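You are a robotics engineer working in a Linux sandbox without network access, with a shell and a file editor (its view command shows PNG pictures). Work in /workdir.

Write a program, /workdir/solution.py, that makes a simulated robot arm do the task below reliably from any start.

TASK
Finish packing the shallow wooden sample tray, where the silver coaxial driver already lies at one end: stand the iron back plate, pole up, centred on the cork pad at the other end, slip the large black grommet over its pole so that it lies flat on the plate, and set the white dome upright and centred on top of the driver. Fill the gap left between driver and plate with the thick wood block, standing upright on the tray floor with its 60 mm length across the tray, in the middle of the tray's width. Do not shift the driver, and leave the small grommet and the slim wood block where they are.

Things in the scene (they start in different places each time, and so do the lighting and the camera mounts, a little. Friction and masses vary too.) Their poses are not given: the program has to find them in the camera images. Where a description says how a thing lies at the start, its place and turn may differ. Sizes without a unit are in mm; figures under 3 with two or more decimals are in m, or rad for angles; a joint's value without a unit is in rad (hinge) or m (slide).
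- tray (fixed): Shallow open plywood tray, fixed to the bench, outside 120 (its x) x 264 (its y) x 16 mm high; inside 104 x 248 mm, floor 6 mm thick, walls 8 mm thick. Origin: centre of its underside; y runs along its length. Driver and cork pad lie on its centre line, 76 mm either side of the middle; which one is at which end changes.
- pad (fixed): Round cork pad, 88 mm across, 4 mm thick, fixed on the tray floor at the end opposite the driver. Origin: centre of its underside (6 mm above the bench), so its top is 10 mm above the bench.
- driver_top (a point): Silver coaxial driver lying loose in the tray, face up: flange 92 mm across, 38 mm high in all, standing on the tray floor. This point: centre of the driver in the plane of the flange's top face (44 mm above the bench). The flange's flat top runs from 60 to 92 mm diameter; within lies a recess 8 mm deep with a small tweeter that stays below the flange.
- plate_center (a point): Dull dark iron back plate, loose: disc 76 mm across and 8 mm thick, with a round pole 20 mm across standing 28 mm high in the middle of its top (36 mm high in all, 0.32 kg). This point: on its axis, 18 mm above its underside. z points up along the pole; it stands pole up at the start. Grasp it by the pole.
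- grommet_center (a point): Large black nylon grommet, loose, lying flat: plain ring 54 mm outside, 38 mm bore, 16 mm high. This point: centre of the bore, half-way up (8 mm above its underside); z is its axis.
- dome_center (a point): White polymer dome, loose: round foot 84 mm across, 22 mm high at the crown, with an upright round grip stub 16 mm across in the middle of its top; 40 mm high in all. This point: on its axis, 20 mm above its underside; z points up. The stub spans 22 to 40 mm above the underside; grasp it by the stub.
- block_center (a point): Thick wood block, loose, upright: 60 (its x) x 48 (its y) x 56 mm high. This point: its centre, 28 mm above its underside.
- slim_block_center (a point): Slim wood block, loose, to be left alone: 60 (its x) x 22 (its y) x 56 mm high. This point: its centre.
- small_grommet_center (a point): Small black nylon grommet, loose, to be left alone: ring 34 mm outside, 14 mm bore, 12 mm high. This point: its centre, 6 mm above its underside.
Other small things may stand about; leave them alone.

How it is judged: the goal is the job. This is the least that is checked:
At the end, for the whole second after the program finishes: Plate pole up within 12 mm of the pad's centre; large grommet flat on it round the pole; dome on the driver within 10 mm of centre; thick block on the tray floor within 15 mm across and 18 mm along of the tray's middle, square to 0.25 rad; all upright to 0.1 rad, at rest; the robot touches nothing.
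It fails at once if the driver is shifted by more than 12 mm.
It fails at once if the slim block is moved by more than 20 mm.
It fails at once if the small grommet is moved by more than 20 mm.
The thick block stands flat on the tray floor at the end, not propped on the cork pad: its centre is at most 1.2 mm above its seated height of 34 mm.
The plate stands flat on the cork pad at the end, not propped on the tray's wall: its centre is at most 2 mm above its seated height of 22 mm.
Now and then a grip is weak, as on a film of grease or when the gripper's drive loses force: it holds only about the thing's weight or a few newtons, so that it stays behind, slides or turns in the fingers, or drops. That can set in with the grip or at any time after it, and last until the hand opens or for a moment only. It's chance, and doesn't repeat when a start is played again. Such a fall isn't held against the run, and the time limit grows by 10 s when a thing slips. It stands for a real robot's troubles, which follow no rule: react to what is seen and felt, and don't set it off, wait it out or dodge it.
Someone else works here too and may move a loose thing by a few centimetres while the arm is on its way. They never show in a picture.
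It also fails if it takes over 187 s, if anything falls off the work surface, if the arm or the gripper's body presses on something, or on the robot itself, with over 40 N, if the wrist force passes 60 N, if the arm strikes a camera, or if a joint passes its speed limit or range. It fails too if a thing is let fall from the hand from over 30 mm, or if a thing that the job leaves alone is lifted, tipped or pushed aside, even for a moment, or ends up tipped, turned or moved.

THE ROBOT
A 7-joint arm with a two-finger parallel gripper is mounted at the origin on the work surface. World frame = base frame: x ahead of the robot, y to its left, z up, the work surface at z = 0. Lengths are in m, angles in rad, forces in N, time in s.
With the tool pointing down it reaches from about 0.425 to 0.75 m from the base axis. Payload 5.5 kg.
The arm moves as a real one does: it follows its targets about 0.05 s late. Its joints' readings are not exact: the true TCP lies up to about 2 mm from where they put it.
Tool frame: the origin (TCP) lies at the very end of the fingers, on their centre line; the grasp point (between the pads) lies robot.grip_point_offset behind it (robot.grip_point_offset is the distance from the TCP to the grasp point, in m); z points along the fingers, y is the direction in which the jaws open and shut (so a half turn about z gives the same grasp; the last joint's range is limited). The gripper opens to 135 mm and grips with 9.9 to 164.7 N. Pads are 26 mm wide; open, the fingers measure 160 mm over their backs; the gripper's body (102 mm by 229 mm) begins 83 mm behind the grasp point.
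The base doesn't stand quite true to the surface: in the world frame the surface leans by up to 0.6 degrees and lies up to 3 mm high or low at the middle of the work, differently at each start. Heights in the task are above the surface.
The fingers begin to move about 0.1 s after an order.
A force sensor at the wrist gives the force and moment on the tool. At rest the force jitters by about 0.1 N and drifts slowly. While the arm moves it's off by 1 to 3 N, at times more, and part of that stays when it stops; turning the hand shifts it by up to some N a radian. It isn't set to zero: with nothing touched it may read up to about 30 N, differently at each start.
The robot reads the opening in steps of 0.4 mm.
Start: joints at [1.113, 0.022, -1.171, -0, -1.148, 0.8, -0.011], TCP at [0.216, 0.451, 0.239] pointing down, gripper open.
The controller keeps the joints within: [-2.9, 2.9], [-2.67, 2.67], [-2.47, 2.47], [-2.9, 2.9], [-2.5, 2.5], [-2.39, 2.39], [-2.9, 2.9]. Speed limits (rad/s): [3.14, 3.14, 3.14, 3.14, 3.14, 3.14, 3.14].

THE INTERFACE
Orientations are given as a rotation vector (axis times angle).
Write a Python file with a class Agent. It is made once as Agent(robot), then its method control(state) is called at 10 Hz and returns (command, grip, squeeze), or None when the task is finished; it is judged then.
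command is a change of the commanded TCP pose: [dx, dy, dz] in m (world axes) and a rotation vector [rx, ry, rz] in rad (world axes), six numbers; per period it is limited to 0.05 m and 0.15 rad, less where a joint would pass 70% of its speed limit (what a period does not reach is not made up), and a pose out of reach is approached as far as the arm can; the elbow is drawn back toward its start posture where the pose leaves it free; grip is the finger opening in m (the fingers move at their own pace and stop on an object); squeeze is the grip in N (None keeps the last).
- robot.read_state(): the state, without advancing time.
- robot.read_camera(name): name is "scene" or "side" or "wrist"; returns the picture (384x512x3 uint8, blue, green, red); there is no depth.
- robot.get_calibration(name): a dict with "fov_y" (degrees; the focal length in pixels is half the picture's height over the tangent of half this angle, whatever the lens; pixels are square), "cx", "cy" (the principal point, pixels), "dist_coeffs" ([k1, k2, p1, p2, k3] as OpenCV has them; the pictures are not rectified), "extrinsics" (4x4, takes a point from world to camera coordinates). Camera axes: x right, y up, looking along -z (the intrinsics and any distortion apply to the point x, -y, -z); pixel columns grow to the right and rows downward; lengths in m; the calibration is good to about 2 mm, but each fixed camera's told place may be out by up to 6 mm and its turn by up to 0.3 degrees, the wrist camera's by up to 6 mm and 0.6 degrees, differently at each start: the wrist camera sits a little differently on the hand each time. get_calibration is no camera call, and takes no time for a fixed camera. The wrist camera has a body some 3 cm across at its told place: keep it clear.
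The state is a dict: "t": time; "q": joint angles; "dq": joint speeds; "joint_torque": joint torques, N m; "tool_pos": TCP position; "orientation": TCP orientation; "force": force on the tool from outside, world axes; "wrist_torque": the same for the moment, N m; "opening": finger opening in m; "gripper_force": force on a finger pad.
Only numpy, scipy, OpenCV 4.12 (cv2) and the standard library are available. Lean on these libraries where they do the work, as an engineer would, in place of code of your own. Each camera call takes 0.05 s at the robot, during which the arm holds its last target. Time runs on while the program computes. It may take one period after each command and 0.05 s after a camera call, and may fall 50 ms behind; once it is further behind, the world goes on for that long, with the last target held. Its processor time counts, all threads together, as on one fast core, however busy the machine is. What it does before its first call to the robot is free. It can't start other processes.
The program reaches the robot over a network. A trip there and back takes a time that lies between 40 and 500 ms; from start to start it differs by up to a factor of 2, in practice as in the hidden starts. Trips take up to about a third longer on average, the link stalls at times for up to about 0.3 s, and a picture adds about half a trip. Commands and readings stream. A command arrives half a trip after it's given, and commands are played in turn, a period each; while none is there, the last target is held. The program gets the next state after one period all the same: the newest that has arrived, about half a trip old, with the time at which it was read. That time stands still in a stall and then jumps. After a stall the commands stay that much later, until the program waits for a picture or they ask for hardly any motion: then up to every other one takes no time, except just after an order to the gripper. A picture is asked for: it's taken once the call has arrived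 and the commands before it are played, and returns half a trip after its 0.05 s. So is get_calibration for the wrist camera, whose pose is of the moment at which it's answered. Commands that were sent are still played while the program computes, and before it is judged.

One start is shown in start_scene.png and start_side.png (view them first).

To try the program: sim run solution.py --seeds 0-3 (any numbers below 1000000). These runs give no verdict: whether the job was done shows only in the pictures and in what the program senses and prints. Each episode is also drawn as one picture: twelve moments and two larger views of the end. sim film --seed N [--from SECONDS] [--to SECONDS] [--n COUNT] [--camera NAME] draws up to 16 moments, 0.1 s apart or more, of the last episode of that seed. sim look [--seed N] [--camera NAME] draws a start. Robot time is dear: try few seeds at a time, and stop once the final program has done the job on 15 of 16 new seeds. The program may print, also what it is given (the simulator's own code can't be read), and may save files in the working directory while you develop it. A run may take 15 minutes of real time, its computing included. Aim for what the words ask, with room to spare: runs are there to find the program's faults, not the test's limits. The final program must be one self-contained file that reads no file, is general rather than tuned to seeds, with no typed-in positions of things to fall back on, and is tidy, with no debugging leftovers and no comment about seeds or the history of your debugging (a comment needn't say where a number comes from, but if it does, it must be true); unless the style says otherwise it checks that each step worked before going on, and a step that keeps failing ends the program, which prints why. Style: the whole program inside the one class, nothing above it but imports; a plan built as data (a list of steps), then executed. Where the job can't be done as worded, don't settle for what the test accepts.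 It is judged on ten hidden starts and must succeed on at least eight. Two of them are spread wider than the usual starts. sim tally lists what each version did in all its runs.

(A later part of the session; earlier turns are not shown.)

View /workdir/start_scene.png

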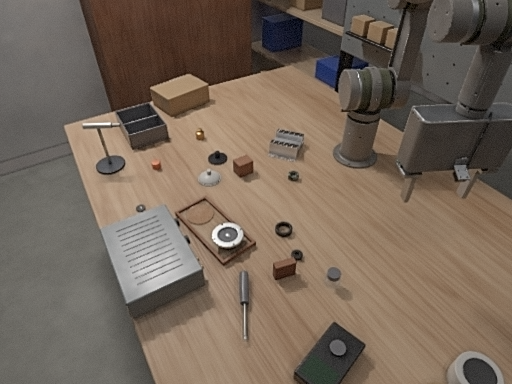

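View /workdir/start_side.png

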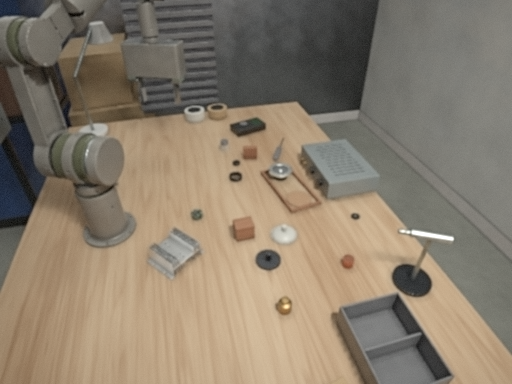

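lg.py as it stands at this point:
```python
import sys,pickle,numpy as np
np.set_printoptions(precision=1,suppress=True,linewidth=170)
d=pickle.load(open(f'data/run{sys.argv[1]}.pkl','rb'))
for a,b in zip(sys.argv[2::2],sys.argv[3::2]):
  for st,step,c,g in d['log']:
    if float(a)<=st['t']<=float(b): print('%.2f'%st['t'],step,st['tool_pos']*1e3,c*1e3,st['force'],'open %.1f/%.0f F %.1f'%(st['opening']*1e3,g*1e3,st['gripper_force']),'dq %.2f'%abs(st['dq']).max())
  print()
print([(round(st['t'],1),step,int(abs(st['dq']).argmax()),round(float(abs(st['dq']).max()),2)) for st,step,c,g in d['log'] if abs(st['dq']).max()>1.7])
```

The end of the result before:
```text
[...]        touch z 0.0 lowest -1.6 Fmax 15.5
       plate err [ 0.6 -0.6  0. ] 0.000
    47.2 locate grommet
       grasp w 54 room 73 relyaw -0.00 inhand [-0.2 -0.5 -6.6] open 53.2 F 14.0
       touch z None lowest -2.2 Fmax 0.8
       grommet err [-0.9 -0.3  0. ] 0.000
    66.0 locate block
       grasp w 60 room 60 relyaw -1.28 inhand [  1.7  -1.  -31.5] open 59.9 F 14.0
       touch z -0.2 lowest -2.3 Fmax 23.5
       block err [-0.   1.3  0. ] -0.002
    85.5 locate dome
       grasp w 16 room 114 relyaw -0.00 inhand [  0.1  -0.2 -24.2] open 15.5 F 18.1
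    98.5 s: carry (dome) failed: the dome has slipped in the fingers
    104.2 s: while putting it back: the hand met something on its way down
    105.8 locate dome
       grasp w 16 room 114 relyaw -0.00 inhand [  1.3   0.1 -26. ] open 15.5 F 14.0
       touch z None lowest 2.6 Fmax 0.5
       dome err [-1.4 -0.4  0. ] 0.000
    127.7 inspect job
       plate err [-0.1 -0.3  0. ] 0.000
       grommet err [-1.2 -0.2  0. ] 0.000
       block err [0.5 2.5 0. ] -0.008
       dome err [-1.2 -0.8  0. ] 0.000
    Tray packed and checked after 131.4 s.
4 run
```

```bash
cd /workdir; python3 lg.py 7 63.5 69 | cut -c1-130; python3 lg.py 9 94 99 122 125.5| cut -c1-130; python3 - <<'E'
import pickle
for s in (7,9):
  d=pickle.load(open(f'data/run{s}.pkl','rb')); print([(i,v['step']) for i,v in enumerate(d['views'])][8:])
E
python3 show.py 7 "[16,17,20,21,26,31,32,33]"; cp m0.png m1.png;  python3 show.py 9 "range(28,40)"
```

View /workdir/m1.png

View /workdir/m0.png

```text
63.57 set_down grommet [625.1  -6.1  31.3] [625.2  -5.4  31.6] [ 2.2 -8.1  0.7] open 53.2/39 F 14.0 dq 0.00
63.65 set_down grommet [625.1  -6.1  31.2] [625.2  -5.4  31.3] [ 2.1 -8.1  0.8] open 53.2/39 F 14.0 dq 0.00
63.82 set_down grommet [625.9  -6.1  31. ] [625.2  -5.4  31. ] [ 2.6 -7.8  0.7] open 53.2/39 F 14.0 dq 0.01
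63.92 set_down grommet [625.5  -6.1  30.4] [625.2  -5.4  30.7] [ 2.  -7.9  0.5] open 53.2/39 F 14.0 dq 0.02
63.95 set_down grommet [625.3  -6.1  30.1] [625.2  -5.4  30.4] [ 2.  -7.7  0.3] open 53.2/39 F 14.0 dq 0.01
64.05 set_down grommet [625.4  -6.1  29.8] [625.2  -5.4  30.1] [ 2.2 -7.5  0.4] open 53.2/39 F 14.0 dq 0.01
64.20 set_down grommet [625.3  -6.1  29.2] [625.2  -5.4  29.8] [ 2.5 -7.8 -0. ] open 53.2/39 F 14.0 dq 0.01
64.31 set_down grommet [625.3  -6.1  28.6] [625.2  -5.4  27.6] [ 2.1 -7.9  0. ] open 53.2/39 F 14.0 dq 0.02
64.41 set_down grommet [625.3  -6.1  28.2] [625.2  -5.4  25.4] [ 2.4 -7.9  0.2] open 53.2/39 F 14.0 dq 0.01
64.52 set_down grommet [625.1  -6.1  27.9] [625.2  -5.4  25.1] [ 2.3 -7.8  0.6] open 53.2/39 F 14.0 dq 0.00
64.62 set_down grommet [625.3  -6.1  26.5] [625.2  -5.4  24.8] [ 1.9 -8.   0.6] open 53.2/39 F 14.0 dq 0.03
64.71 set_down grommet [625.3  -6.1  24.4] [625.2  -5.4  24.5] [ 1.9 -7.6  0.2] open 53.2/39 F 14.0 dq 0.03
64.81 set_down grommet [625.1  -6.1  23.3] [625.2  -5.4  24.2] [ 2.  -7.6  0.1] open 53.2/39 F 14.0 dq 0.00
64.92 set_down grommet [625.   -6.1  23.3] [625.2  -5.4  23.9] [ 2.1 -7.8  0.2] open 53.2/39 F 14.0 dq 0.00
65.02 set_down grommet [624.9  -6.1  23.1] [625.2  -5.4  23.6] [ 2.2 -7.7  0.3] open 53.2/39 F 14.0 dq 0.00
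65.10 set_down grommet [624.8  -6.1  22.9] [625.2  -5.4  23.3] [ 1.7 -7.8  0.3] open 53.2/39 F 14.0 dq 0.03
65.21 set_down grommet [625.7  -6.1  22.8] [625.2  -5.4  23. ] [ 2.4 -7.9  0.6] open 53.2/39 F 14.0 dq 0.01
65.31 set_down grommet [625.6  -6.1  22.3] [625.2  -5.4  22.7] [ 2.7 -7.9  0.1] open 53.2/39 F 14.0 dq 0.01
65.38 set_down grommet [625.5  -6.1  22. ] [625.2  -5.4  22.4] [ 2.2 -7.8  0.3] open 53.2/39 F 14.0 dq 0.01
65.48 set_down grommet [624.9  -6.1  21.4] [625.2  -5.4  22.1] [ 2.3 -7.9  0.3] open 53.2/39 F 14.0 dq 0.01
65.62 set_down grommet [624.9  -6.1  20.9] [625.2  -5.4  21.8] [ 2.  -8.1  0.2] open 53.2/39 F 14.0 dq 0.03
65.72 set_down grommet [625.2  -5.7  20.7] [625.2  -5.4  21.5] [ 2.1 -8.1  0.3] open 53.2/39 F 14.0 dq 0.00
65.79 set_down grommet [625.1  -5.5  20.6] [625.2  -5.4  21.2] [ 1.5 -7.7  0.1] open 53.2/39 F 14.0 dq 0.01
65.89 set_down grommet [625.4  -5.5  20.4] [625.2  -5.4  20.9] [ 2.1 -7.8  0.2] open 53.2/39 F 14.0 dq 0.00
66.02 set_down grommet [625.1  -5.5  20. ] [625.2  -5.4  20.6] [ 1.9 -7.9  0.3] open 53.2/39 F 14.0 dq 0.00
66.12 set_down grommet [625.1  -5.5  19.8] [625.2  -5.4  20.3] [-0.2 -8.   4. ] open 53.2/39 F 16.1 dq 0.01
66.22 set_down grommet [625.1  -5.5  19.7] [625.2  -5.4  20. ] [-0.8 -7.8  6.6] open 53.2/39 F 17.1 dq 0.00
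66.30 set_down grommet [625.1  -5.5  19.7] [625.2  -5.4  20. ] [-1.2 -7.7  9. ] open 53.2/70 F 17.9 dq 0.00
66.41 set_down grommet [625.2  -5.5  19.7] [625.2  -5.4  20. ] [-1.8 -7.6 11.7] open 53.2/70 F 18.9 dq 0.00
66.47 set_down grommet [625.2  -5.5  19.6] [625.2  -5.4  20. ] [-2.2 -7.6 13.6] open 53.2/70 F 19.3 dq 0.00
66.56 set_down grommet [625.2  -5.5  19.6] [625.2  -5.4  20. ] [-2.7 -7.6 16. ] open 53.2/70 F 19.9 dq 0.00
66.71 set_down grommet [625.6  -6.3  19.7] [625.2  -5.4  20. ] [ -0.4 -13.5  14. ] open 57.3/70 F 6.9 dq 0.04
66.78 set_down grommet [626.6  -7.4  19.8] [625.2  -5.4  20. ] [  1.1 -14.2  13.8] open 66.7/70 F 6.8 dq 0.01
66.89 set_down grommet [626.8  -7.4  19.8] [625.2  -5.4  20. ] [  1.3 -13.6  13.1] open 69.7/70 F 6.3 dq 0.00
67.00 set_down grommet [626.8  -7.4  19.8] [625.2  -5.4  24.1] [  1.2 -13.5  13.1] open 69.7/70 F 6.2 dq 0.00
67.08 set_down grommet [626.8  -7.4  19.8] [625.2  -5.5  35.1] [  1.4 -13.9  13. ] open 69.7/70 F 6.2 dq 0.00
67.17 set_down grommet [626.8  -7.4  19.8] [625.3  -5.5  50.9] [  1.3 -13.9  12.8] open 69.7/70 F 6.2 dq 0.00
67.31 set_down grommet [626.8  -7.4  19.8] [625.3  -5.5  69.8] [  1.2 -14.1  12.8] open 69.7/70 F 6.2 dq 0.00
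67.40 set_down grommet [626.8  -7.4  19.8] [625.4  -5.6  89.6] [ -0.1 -12.5   9.1] open 69.7/70 F 4.6 dq 0.02
67.52 set_down grommet [626.1  -7.3  26.5] [625.4  -5.6 108.4] [ 2.4 -7.4 -1.6] open 70.1/70 F 0.0 dq 0.26
67.58 set_down grommet [624.4  -7.3  36.1] [625.4  -5.6 124.3] [ 1.3 -7.6 -0.6] open 70.1/70 F 0.0 dq 0.28
67.67 set_down grommet [625.1  -7.3  57.4] [625.5  -5.6 135.3] [ 2.3 -7.3  0.4] open 70.1/70 F 0.0 dq 0.32
67.77 set_down grommet [626.   -7.3  77.8] [625.5  -5.7 139.3] [ 2.8 -8.2  1.6] open 70.1/70 F 0.0 dq 0.33
67.89 verify grommet [626.5  -7.3 102.5] [628.8  -5.7 139.3] [ 1.5 -7.9  1.1] open 70.1/135 F 0.0 dq 0.31
68.02 verify grommet [626.2  -7.3 122.7] [637.2  -6.  139.3] [ 1.6 -7.8  1.1] open 70.1/135 F 0.0 dq 0.24
68.11 verify grommet [626.   -7.3 132.9] [648.   -6.3 139.3] [ 2.1 -7.8  2.5] open 70.1/135 F 0.0 dq 0.13
68.19 verify grommet [626.   -7.3 137. ] [658.8  -6.6 139.3] [ 2.1 -7.6 -0.4] open 70.1/135 F 0.0 dq 0.07
68.29 verify grommet [627.7  -7.3 141.4] [667.2  -6.8 139.2] [ 0.7 -7.7  1.7] open 72.4/135 F 0.0 dq 0.19
68.41 verify grommet [636.6  -6.6 141.5] [670.5  -6.9 139.2] [ 1.8 -7.4  0.4] open 92.0/135 F 0.0 dq 0.33
68.51 verify grommet [647.6  -6.5 140.8] [670.5  -6.9 139.2] [ 2.  -7.5  0.9] open 111.6/135 F 0.0 dq 0.38
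68.62 verify grommet [659.   -6.7 140.6] [670.5  -6.9 139.2] [ 2.9 -7.9  0.1] open 130.8/135 F 0.0 dq 0.32
68.65 verify grommet [661.9  -6.8 140.6] [670.5  -6.9 139.2] [ 2.  -7.9  0.3] open 133.1/135 F 0.0 dq 0.30
68.75 verify grommet [668.3  -6.9 140.1] [670.5  -6.9 139.2] [ 2.5 -8.   0.8] open 134.6/135 F 0.0 dq 0.13
68.89 verify grommet [670.1  -6.9 138.8] [670.5  -6.9 139.2] [ 1.7 -7.7  0.4] open 135.0/135 F 0.0 dq 0.01
68.97 verify grommet [670.2  -6.9 138.6] [670.5  -6.9 139.2] [ 1.9 -7.8  0.6] open 135.0/135 F 0.0 dq 0.01

[]
94.04 grip dome [436.3 122.2  20.2] [436.4 122.3  22. ] [-4.7 -3.3 -6.2] open 37.3/1 F 0.0 dq 0.00
94.14 grip dome [436.3 122.2  20.2] [436.4 122.3  22. ] [-4.6 -3.2 -6.2] open 22.6/1 F 0.0 dq 0.00
94.22 grip dome [436.4 122.2  20.2] [436.4 122.3  22. ] [-5.8 -2.5 -1.2] open 15.5/1 F 19.6 dq 0.00
94.32 grip dome [436.4 122.2  20.2] [436.4 122.3  22. ] [-5.8 -2.4 -0.9] open 15.5/1 F 19.6 dq 0.00
94.45 grip dome [436.4 122.2  20.2] [436.4 122.3  22. ] [-5.8 -2.3 -1. ] open 15.5/1 F 19.6 dq 0.00
94.56 grip dome [436.4 122.2  20.2] [436.4 122.3  22. ] [-5.8 -2.4 -0.9] open 15.5/1 F 19.6 dq 0.00
94.62 grip dome [436.4 122.2  20.2] [436.4 122.3  22. ] [-5.8 -2.3 -1.1] open 15.5/1 F 19.6 dq 0.00
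94.76 grip dome [436.4 122.2  20.2] [436.4 122.3  22. ] [-5.9 -2.4 -1. ] open 15.5/1 F 19.6 dq 0.00
95.25 grip dome [437.  122.4  20.2] [436.5 122.3  26.3] [-3.5 -2.6 -1. ] open 15.5/1 F 19.6 dq 0.00
95.38 grip dome [437.  122.4  20.2] [436.6 122.3  37.3] [-3.5 -2.4 -0.9] open 15.5/1 F 19.6 dq 0.00
95.42 grip dome [437.  122.4  20.2] [436.7 122.3  52.3] [-3.5 -2.4 -0.9] open 15.5/1 F 19.6 dq 0.00
95.58 grip dome [437.1 122.4  20.6] [436.8 122.3  68.7] [-3.4 -2.9 -9.5] open 15.5/1 F 18.1 dq 0.07
95.67 grip dome [435.7 122.   29.2] [436.9 122.3  83.7] [-4.2 -3.1 -8.1] open 15.5/1 F 18.1 dq 0.24
95.76 grip dome [435.5 122.   43.1] [437.  122.2  94.7] [-5.  -4.3 -2.5] open 15.5/1 F 18.1 dq 0.22
95.84 grip dome [436.5 122.3  54.9] [437.  122.2  99. ] [-4.7 -3.8 -7.7] open 15.5/1 F 18.1 dq 0.28
95.97 carry dome [437.  122.4  76.5] [439.  121.3  99. ] [-5.  -2.7 -6.5] open 15.5/1 F 18.1 dq 0.28
96.05 carry dome [437.3 122.5  87.9] [444.7 118.7  98.9] [-4.8 -3.  -5.7] open 15.5/1 F 18.1 dq 0.20
96.17 carry dome [437.4 122.5  96.6] [453.7 114.4  98.9] [-4.7 -3.1 -5.3] open 15.5/1 F 18.1 dq 0.07
96.28 carry dome [438.5 122.6  98.9] [465.4 108.3  98.8] [-5.7 -2.1 -7.6] open 15.5/1 F 18.1 dq 0.06
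96.38 carry dome [441.5 120.3  99.9] [479.4 100.5  98.7] [-6.8 -2.3 -6. ] open 15.5/1 F 18.1 dq 0.15
96.47 carry dome [450.6 116.3  99.2] [495.2  91.   98.5] [-5.8 -2.4 -6.8] open 15.5/1 F 18.1 dq 0.25
96.56 carry dome [460.5 111.4  98.5] [512.2  79.7  98.4] [-4.3 -3.4 -6.8] open 15.5/1 F 18.1 dq 0.30
96.67 carry dome [476.2 102.7  97.8] [530.1  66.7  98.2] [-5.  -2.5 -6.6] open 15.5/1 F 18.1 dq 0.35
96.78 carry dome [491.6  93.5  97.6] [548.2  52.3  98.1] [-5.2 -2.7 -6.7] open 15.8/1 F 5.9 dq 0.39
96.88 carry dome [509.9  81.6  97.4] [566.1  36.7  97.9] [-5.3 -2.7 -7.4] open 15.5/1 F 14.0 dq 0.43
96.98 carry dome [527.7  69.   97.3] [583.3  20.2  97.8] [-5.  -2.4 -6.4] open 15.5/1 F 14.0 dq 0.45
97.05 carry dome [539.7  59.7  97.2] [599.5   3.3  97.6] [-4.1 -2.2 -6.6] open 15.5/1 F 14.0 dq 0.46
97.17 carry dome [560.8  42.2  97.1] [614.3 -13.4  97.5] [-3.9 -2.3 -6.7] open 15.5/1 F 14.0 dq 0.48
97.28 carry dome [579.7  24.6  96.9] [627.4 -29.4  97.4] [-4.  -2.2 -6.6] open 15.5/1 F 14.0 dq 0.49
97.38 carry dome [596.1   7.9  96.8] [638.5 -44.   97.3] [-4.6 -3.  -7.9] open 15.5/1 F 14.0 dq 0.48
97.44 carry dome [606.3  -3.2  96.7] [647.5 -56.6  97.2] [-5.5 -2.8 -6.9] open 15.5/1 F 14.0 dq 0.47
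97.58 carry dome [625.7 -26.2  96.5] [654.2 -66.3  97.1] [-3.9 -3.3 -6.8] open 15.5/1 F 14.0 dq 0.43
97.62 carry dome [630.7 -32.5  96.4] [658.4 -72.6  97.1] [-5.1 -2.4 -6.4] open 15.5/1 F 14.0 dq 0.41
97.75 carry dome [643.5 -49.6  96.3] [659.8 -74.9  97.1] [-4.6 -3.3 -6.6] open 15.5/1 F 14.0 dq 0.35
97.85 carry dome [651.3 -60.7  96.1] [659.8 -74.9  97.1] [-4.  -3.1 -5.5] open 15.5/1 F 14.0 dq 0.27
97.97 carry dome [657.7 -70.1  95.7] [659.8 -74.9  97.1] [-3.7 -4.  -6.4] open 15.5/1 F 14.0 dq 0.15
98.45 carry dome [659.9 -74.1  95.4] [659.8 -74.9  97.1] [-4.9 -2.9 -6.7] open 15.5/1 F 14.0 dq 0.02
98.55 carry dome [659.8 -74.7  95.4] [658.4 -72.6  97.1] [-4.6 -3.2 -6.6] open 15.5/1 F 14.0 dq 0.00
98.68 carry dome [659.8 -74.8  95.4] [654.2 -66.3  97.1] [-4.6 -3.1 -6.6] open 15.5/1 F 14.0 dq 0.00
98.81 carry dome [659.8 -74.9  95.4] [647.6 -56.6  97.2] [-4.6 -3.1 -6.7] open 15.5/1 F 14.0 dq 0.00
98.92 carry dome [659.4 -74.6  95.2] [638.6 -44.1  97.3] [-1.5 -4.9 -5.9] open 15.5/1 F 14.0 dq 0.09
99.00 carry dome [655.1 -70.7  93.9] [627.5 -29.4  97.4] [-4.7 -3.9 -6.8] open 15.5/1 F 14.0 dq 0.20

122.04 set_down dome [658.1 -75.4  79.1] [658.5 -74.7  77.8] [-4.7 -3.  -6.5] open 15.5/1 F 14.0 dq 0.01
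122.15 set_down dome [658.3 -75.4  79. ] [658.5 -74.7  77.5] [-4.7 -3.  -6.5] open 15.5/1 F 14.0 dq 0.01
122.25 set_down dome [658.4 -75.4  78.8] [658.5 -74.7  77.2] [-4.5 -2.8 -6.4] open 15.5/1 F 14.0 dq 0.01
122.33 set_down dome [658.5 -75.4  78.4] [658.5 -74.7  76.9] [-4.4 -3.  -6.5] open 15.5/1 F 14.0 dq 0.01
122.45 set_down dome [658.6 -75.4  77.9] [658.5 -74.7  76.6] [-4.5 -3.2 -6.3] open 15.5/1 F 14.0 dq 0.02
122.50 set_down dome [658.2 -75.4  77.6] [658.5 -74.7  76.3] [-5.1 -2.9 -6.5] open 15.5/1 F 14.0 dq 0.01
122.65 set_down dome [657.5 -75.3  76.9] [658.5 -74.7  76. ] [-5.2 -3.  -6.8] open 15.5/1 F 14.0 dq 0.01
122.72 set_down dome [657.5 -75.3  76.8] [658.5 -74.7  73.9] [-4.9 -2.8 -6.8] open 15.5/1 F 14.0 dq 0.00
122.72 set_down dome [657.5 -75.3  76.8] [658.4 -74.7  70.1] [-4.9 -2.8 -6.8] open 15.5/1 F 14.0 dq 0.00
122.94 set_down dome [657.5 -75.3  76.4] [658.4 -74.7  68.1] [-5.1 -2.8 -6.7] open 15.5/1 F 14.0 dq 0.01
123.03 set_down dome [657.5 -75.3  76. ] [658.4 -74.7  67.8] [-4.4 -2.6 -5.8] open 15.5/1 F 14.0 dq 0.03
123.12 set_down dome [657.1 -75.3  73.6] [658.4 -74.7  67.5] [-4.8 -2.6 -6.1] open 15.5/1 F 14.0 dq 0.05
123.23 set_down dome [656.7 -75.1  70. ] [658.4 -74.7  67.2] [-8.3 -1.7 16.2] open 15.5/1 F 14.0 dq 0.01
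123.35 set_down dome [656.7 -75.1  69.9] [658.4 -74.7  67.2] [-10.4  -2.6  24.1] open 15.5/1 F 14.0 dq 0.00
123.45 set_down dome [656.7 -75.1  69.9] [658.4 -74.7  67.2] [-10.4  -2.7  24.1] open 15.5/1 F 14.0 dq 0.00
123.54 set_down dome [656.7 -75.1  69.9] [658.4 -74.7  67.2] [-10.4  -2.6  24.1] open 15.5/1 F 14.0 dq 0.00
123.64 set_down dome [656.9 -75.1  69.8] [658.4 -74.7  67.2] [-11.5  -2.4  23.3] open 15.5/1 F 14.0 dq 0.01
123.72 set_down dome [657.  -75.1  69.6] [658.4 -74.7  67.2] [-11.4  -2.5  23.4] open 15.5/1 F 14.0 dq 0.00
123.84 set_down dome [657.  -75.1  69.7] [658.4 -74.7  67.2] [-11.5  -2.3  23.4] open 15.5/1 F 14.0 dq 0.00
123.94 set_down dome [657.  -75.1  69.6] [658.4 -74.7  67.2] [-11.5  -2.4  23.4] open 15.5/1 F 14.0 dq 0.00
124.05 set_down dome [657.  -75.1  69.6] [658.4 -74.7  67.2] [-11.5  -2.3  23.4] open 15.5/1 F 14.0 dq 0.00
124.11 set_down dome [657.  -75.1  69.6] [658.4 -74.7  67.2] [-11.4  -2.3  23.4] open 15.5/1 F 14.0 dq 0.00
124.17 set_down dome [657.  -75.1  69.6] [658.4 -74.7  67.2] [-11.3  -2.4  23.3] open 15.5/1 F 14.0 dq 0.00
124.30 set_down dome [657.  -75.1  69.6] [658.4 -74.7  67.2] [-11.4  -2.2  23.4] open 15.5/1 F 14.0 dq 0.00
124.40 set_down dome [657.  -75.1  69.6] [658.4 -74.7  67.2] [-11.4  -2.3  23.4] open 15.5/1 F 14.0 dq 0.00
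124.54 set_down dome [657.  -75.1  69.6] [658.4 -74.7  67.2] [-11.5  -2.4  23.4] open 15.5/1 F 14.0 dq 0.00
124.63 set_down dome [657.  -75.1  69.7] [658.4 -74.7  67.2] [-11.5  -2.3  23.3] open 15.5/1 F 14.0 dq 0.00
124.75 set_down dome [657.  -75.1  69.6] [658.4 -74.7  67.2] [-11.4  -2.2  23.4] open 15.5/1 F 14.0 dq 0.00
124.84 set_down dome [657.  -75.1  69.6] [657.  -75.1  69.6] [-11.5  -2.2  23.4] open 15.5/38 F 14.0 dq 0.00
124.92 set_down dome [657.  -75.1  69.7] [657.  -75.1  69.6] [-11.5  -2.2  23.4] open 15.5/38 F 14.0 dq 0.00
125.03 set_down dome [657.  -75.1  69.6] [657.  -75.1  69.6] [-11.4  -2.4  23.3] open 15.5/38 F 14.0 dq 0.00
125.14 set_down dome [657.6 -75.2  68.7] [657.  -75.1  69.6] [-4.4 -2.7 -5.9] open 18.8/38 F 0.0 dq 0.09
125.22 set_down dome [657.8 -75.2  67.2] [657.  -75.1  69.6] [-5.1 -2.5 -6. ] open 32.0/38 F 0.0 dq 0.01
125.33 set_down dome [657.6 -75.2  66.9] [657.  -75.1  69.6] [-4.7 -2.8 -5.9] open 37.3/38 F 0.0 dq 0.00
125.45 set_down dome [657.5 -75.2  66.8] [657.  -75.1  73.2] [-5.  -3.  -5.5] open 38.1/38 F 0.0 dq 0.01
125.47 set_down dome [657.3 -75.1  66.8] [657.1 -75.1  82.4] [-4.8 -3.1 -5.8] open 38.1/38 F 0.0 dq 0.01

[]
[(8, 'locate plate'), (9, 'approach plate'), (10, 'grip plate'), (11, 'locate plate'), (12, 'locate plate'), (13, 'approach plate'), (14, 'grip plate'), (15, 'carry plate'), (16, 'verify plate'), (17, 'locate grommet'), (18, 'approach grommet'), (19, 'grip grommet'), (20, 'carry grommet'), (21, 'verify grommet'), (22, 'locate block'), (23, 'approach block'), (24, 'grip block'), (25, 'carry block'), (26, 'verify block'), (27, 'locate dome'), (28, 'approach dome'), (29, 'grip dome'), (30, 'carry dome'), (31, 'verify dome'), (32, 'inspect job'), (33, 'locate plate'), (34, 'locate plate'), (35, 'approach plate'), (36, 'grip plate'), (37, 'carry plate'), (38, 'verify plate'), (39, 'inspect job')]
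[(8, 'locate plate'), (9, 'approach plate'), (10, 'grip plate'), (11, 'locate plate'), (12, 'locate plate'), (13, 'approach plate'), (14, 'grip plate'), (15, 'carry plate'), (16, 'verify plate'), (17, 'locate grommet'), (18, 'approach grommet'), (19, 'grip grommet'), (20, 'carry grommet'), (21, 'verify grommet'), (22, 'locate block'), (23, 'approach block'), (24, 'grip block'), (25, 'carry block'), (26, 'verify block'), (27, 'locate dome'), (28, 'approach dome'), (29, 'grip dome'), (30, 'carry dome'), (31, 'locate dome'), (32, 'locate dome'), (33, 'approach dome'), (34, 'grip dome'), (35, 'carry dome'), (36, 'verify dome'), (37, 'inspect job')]
```

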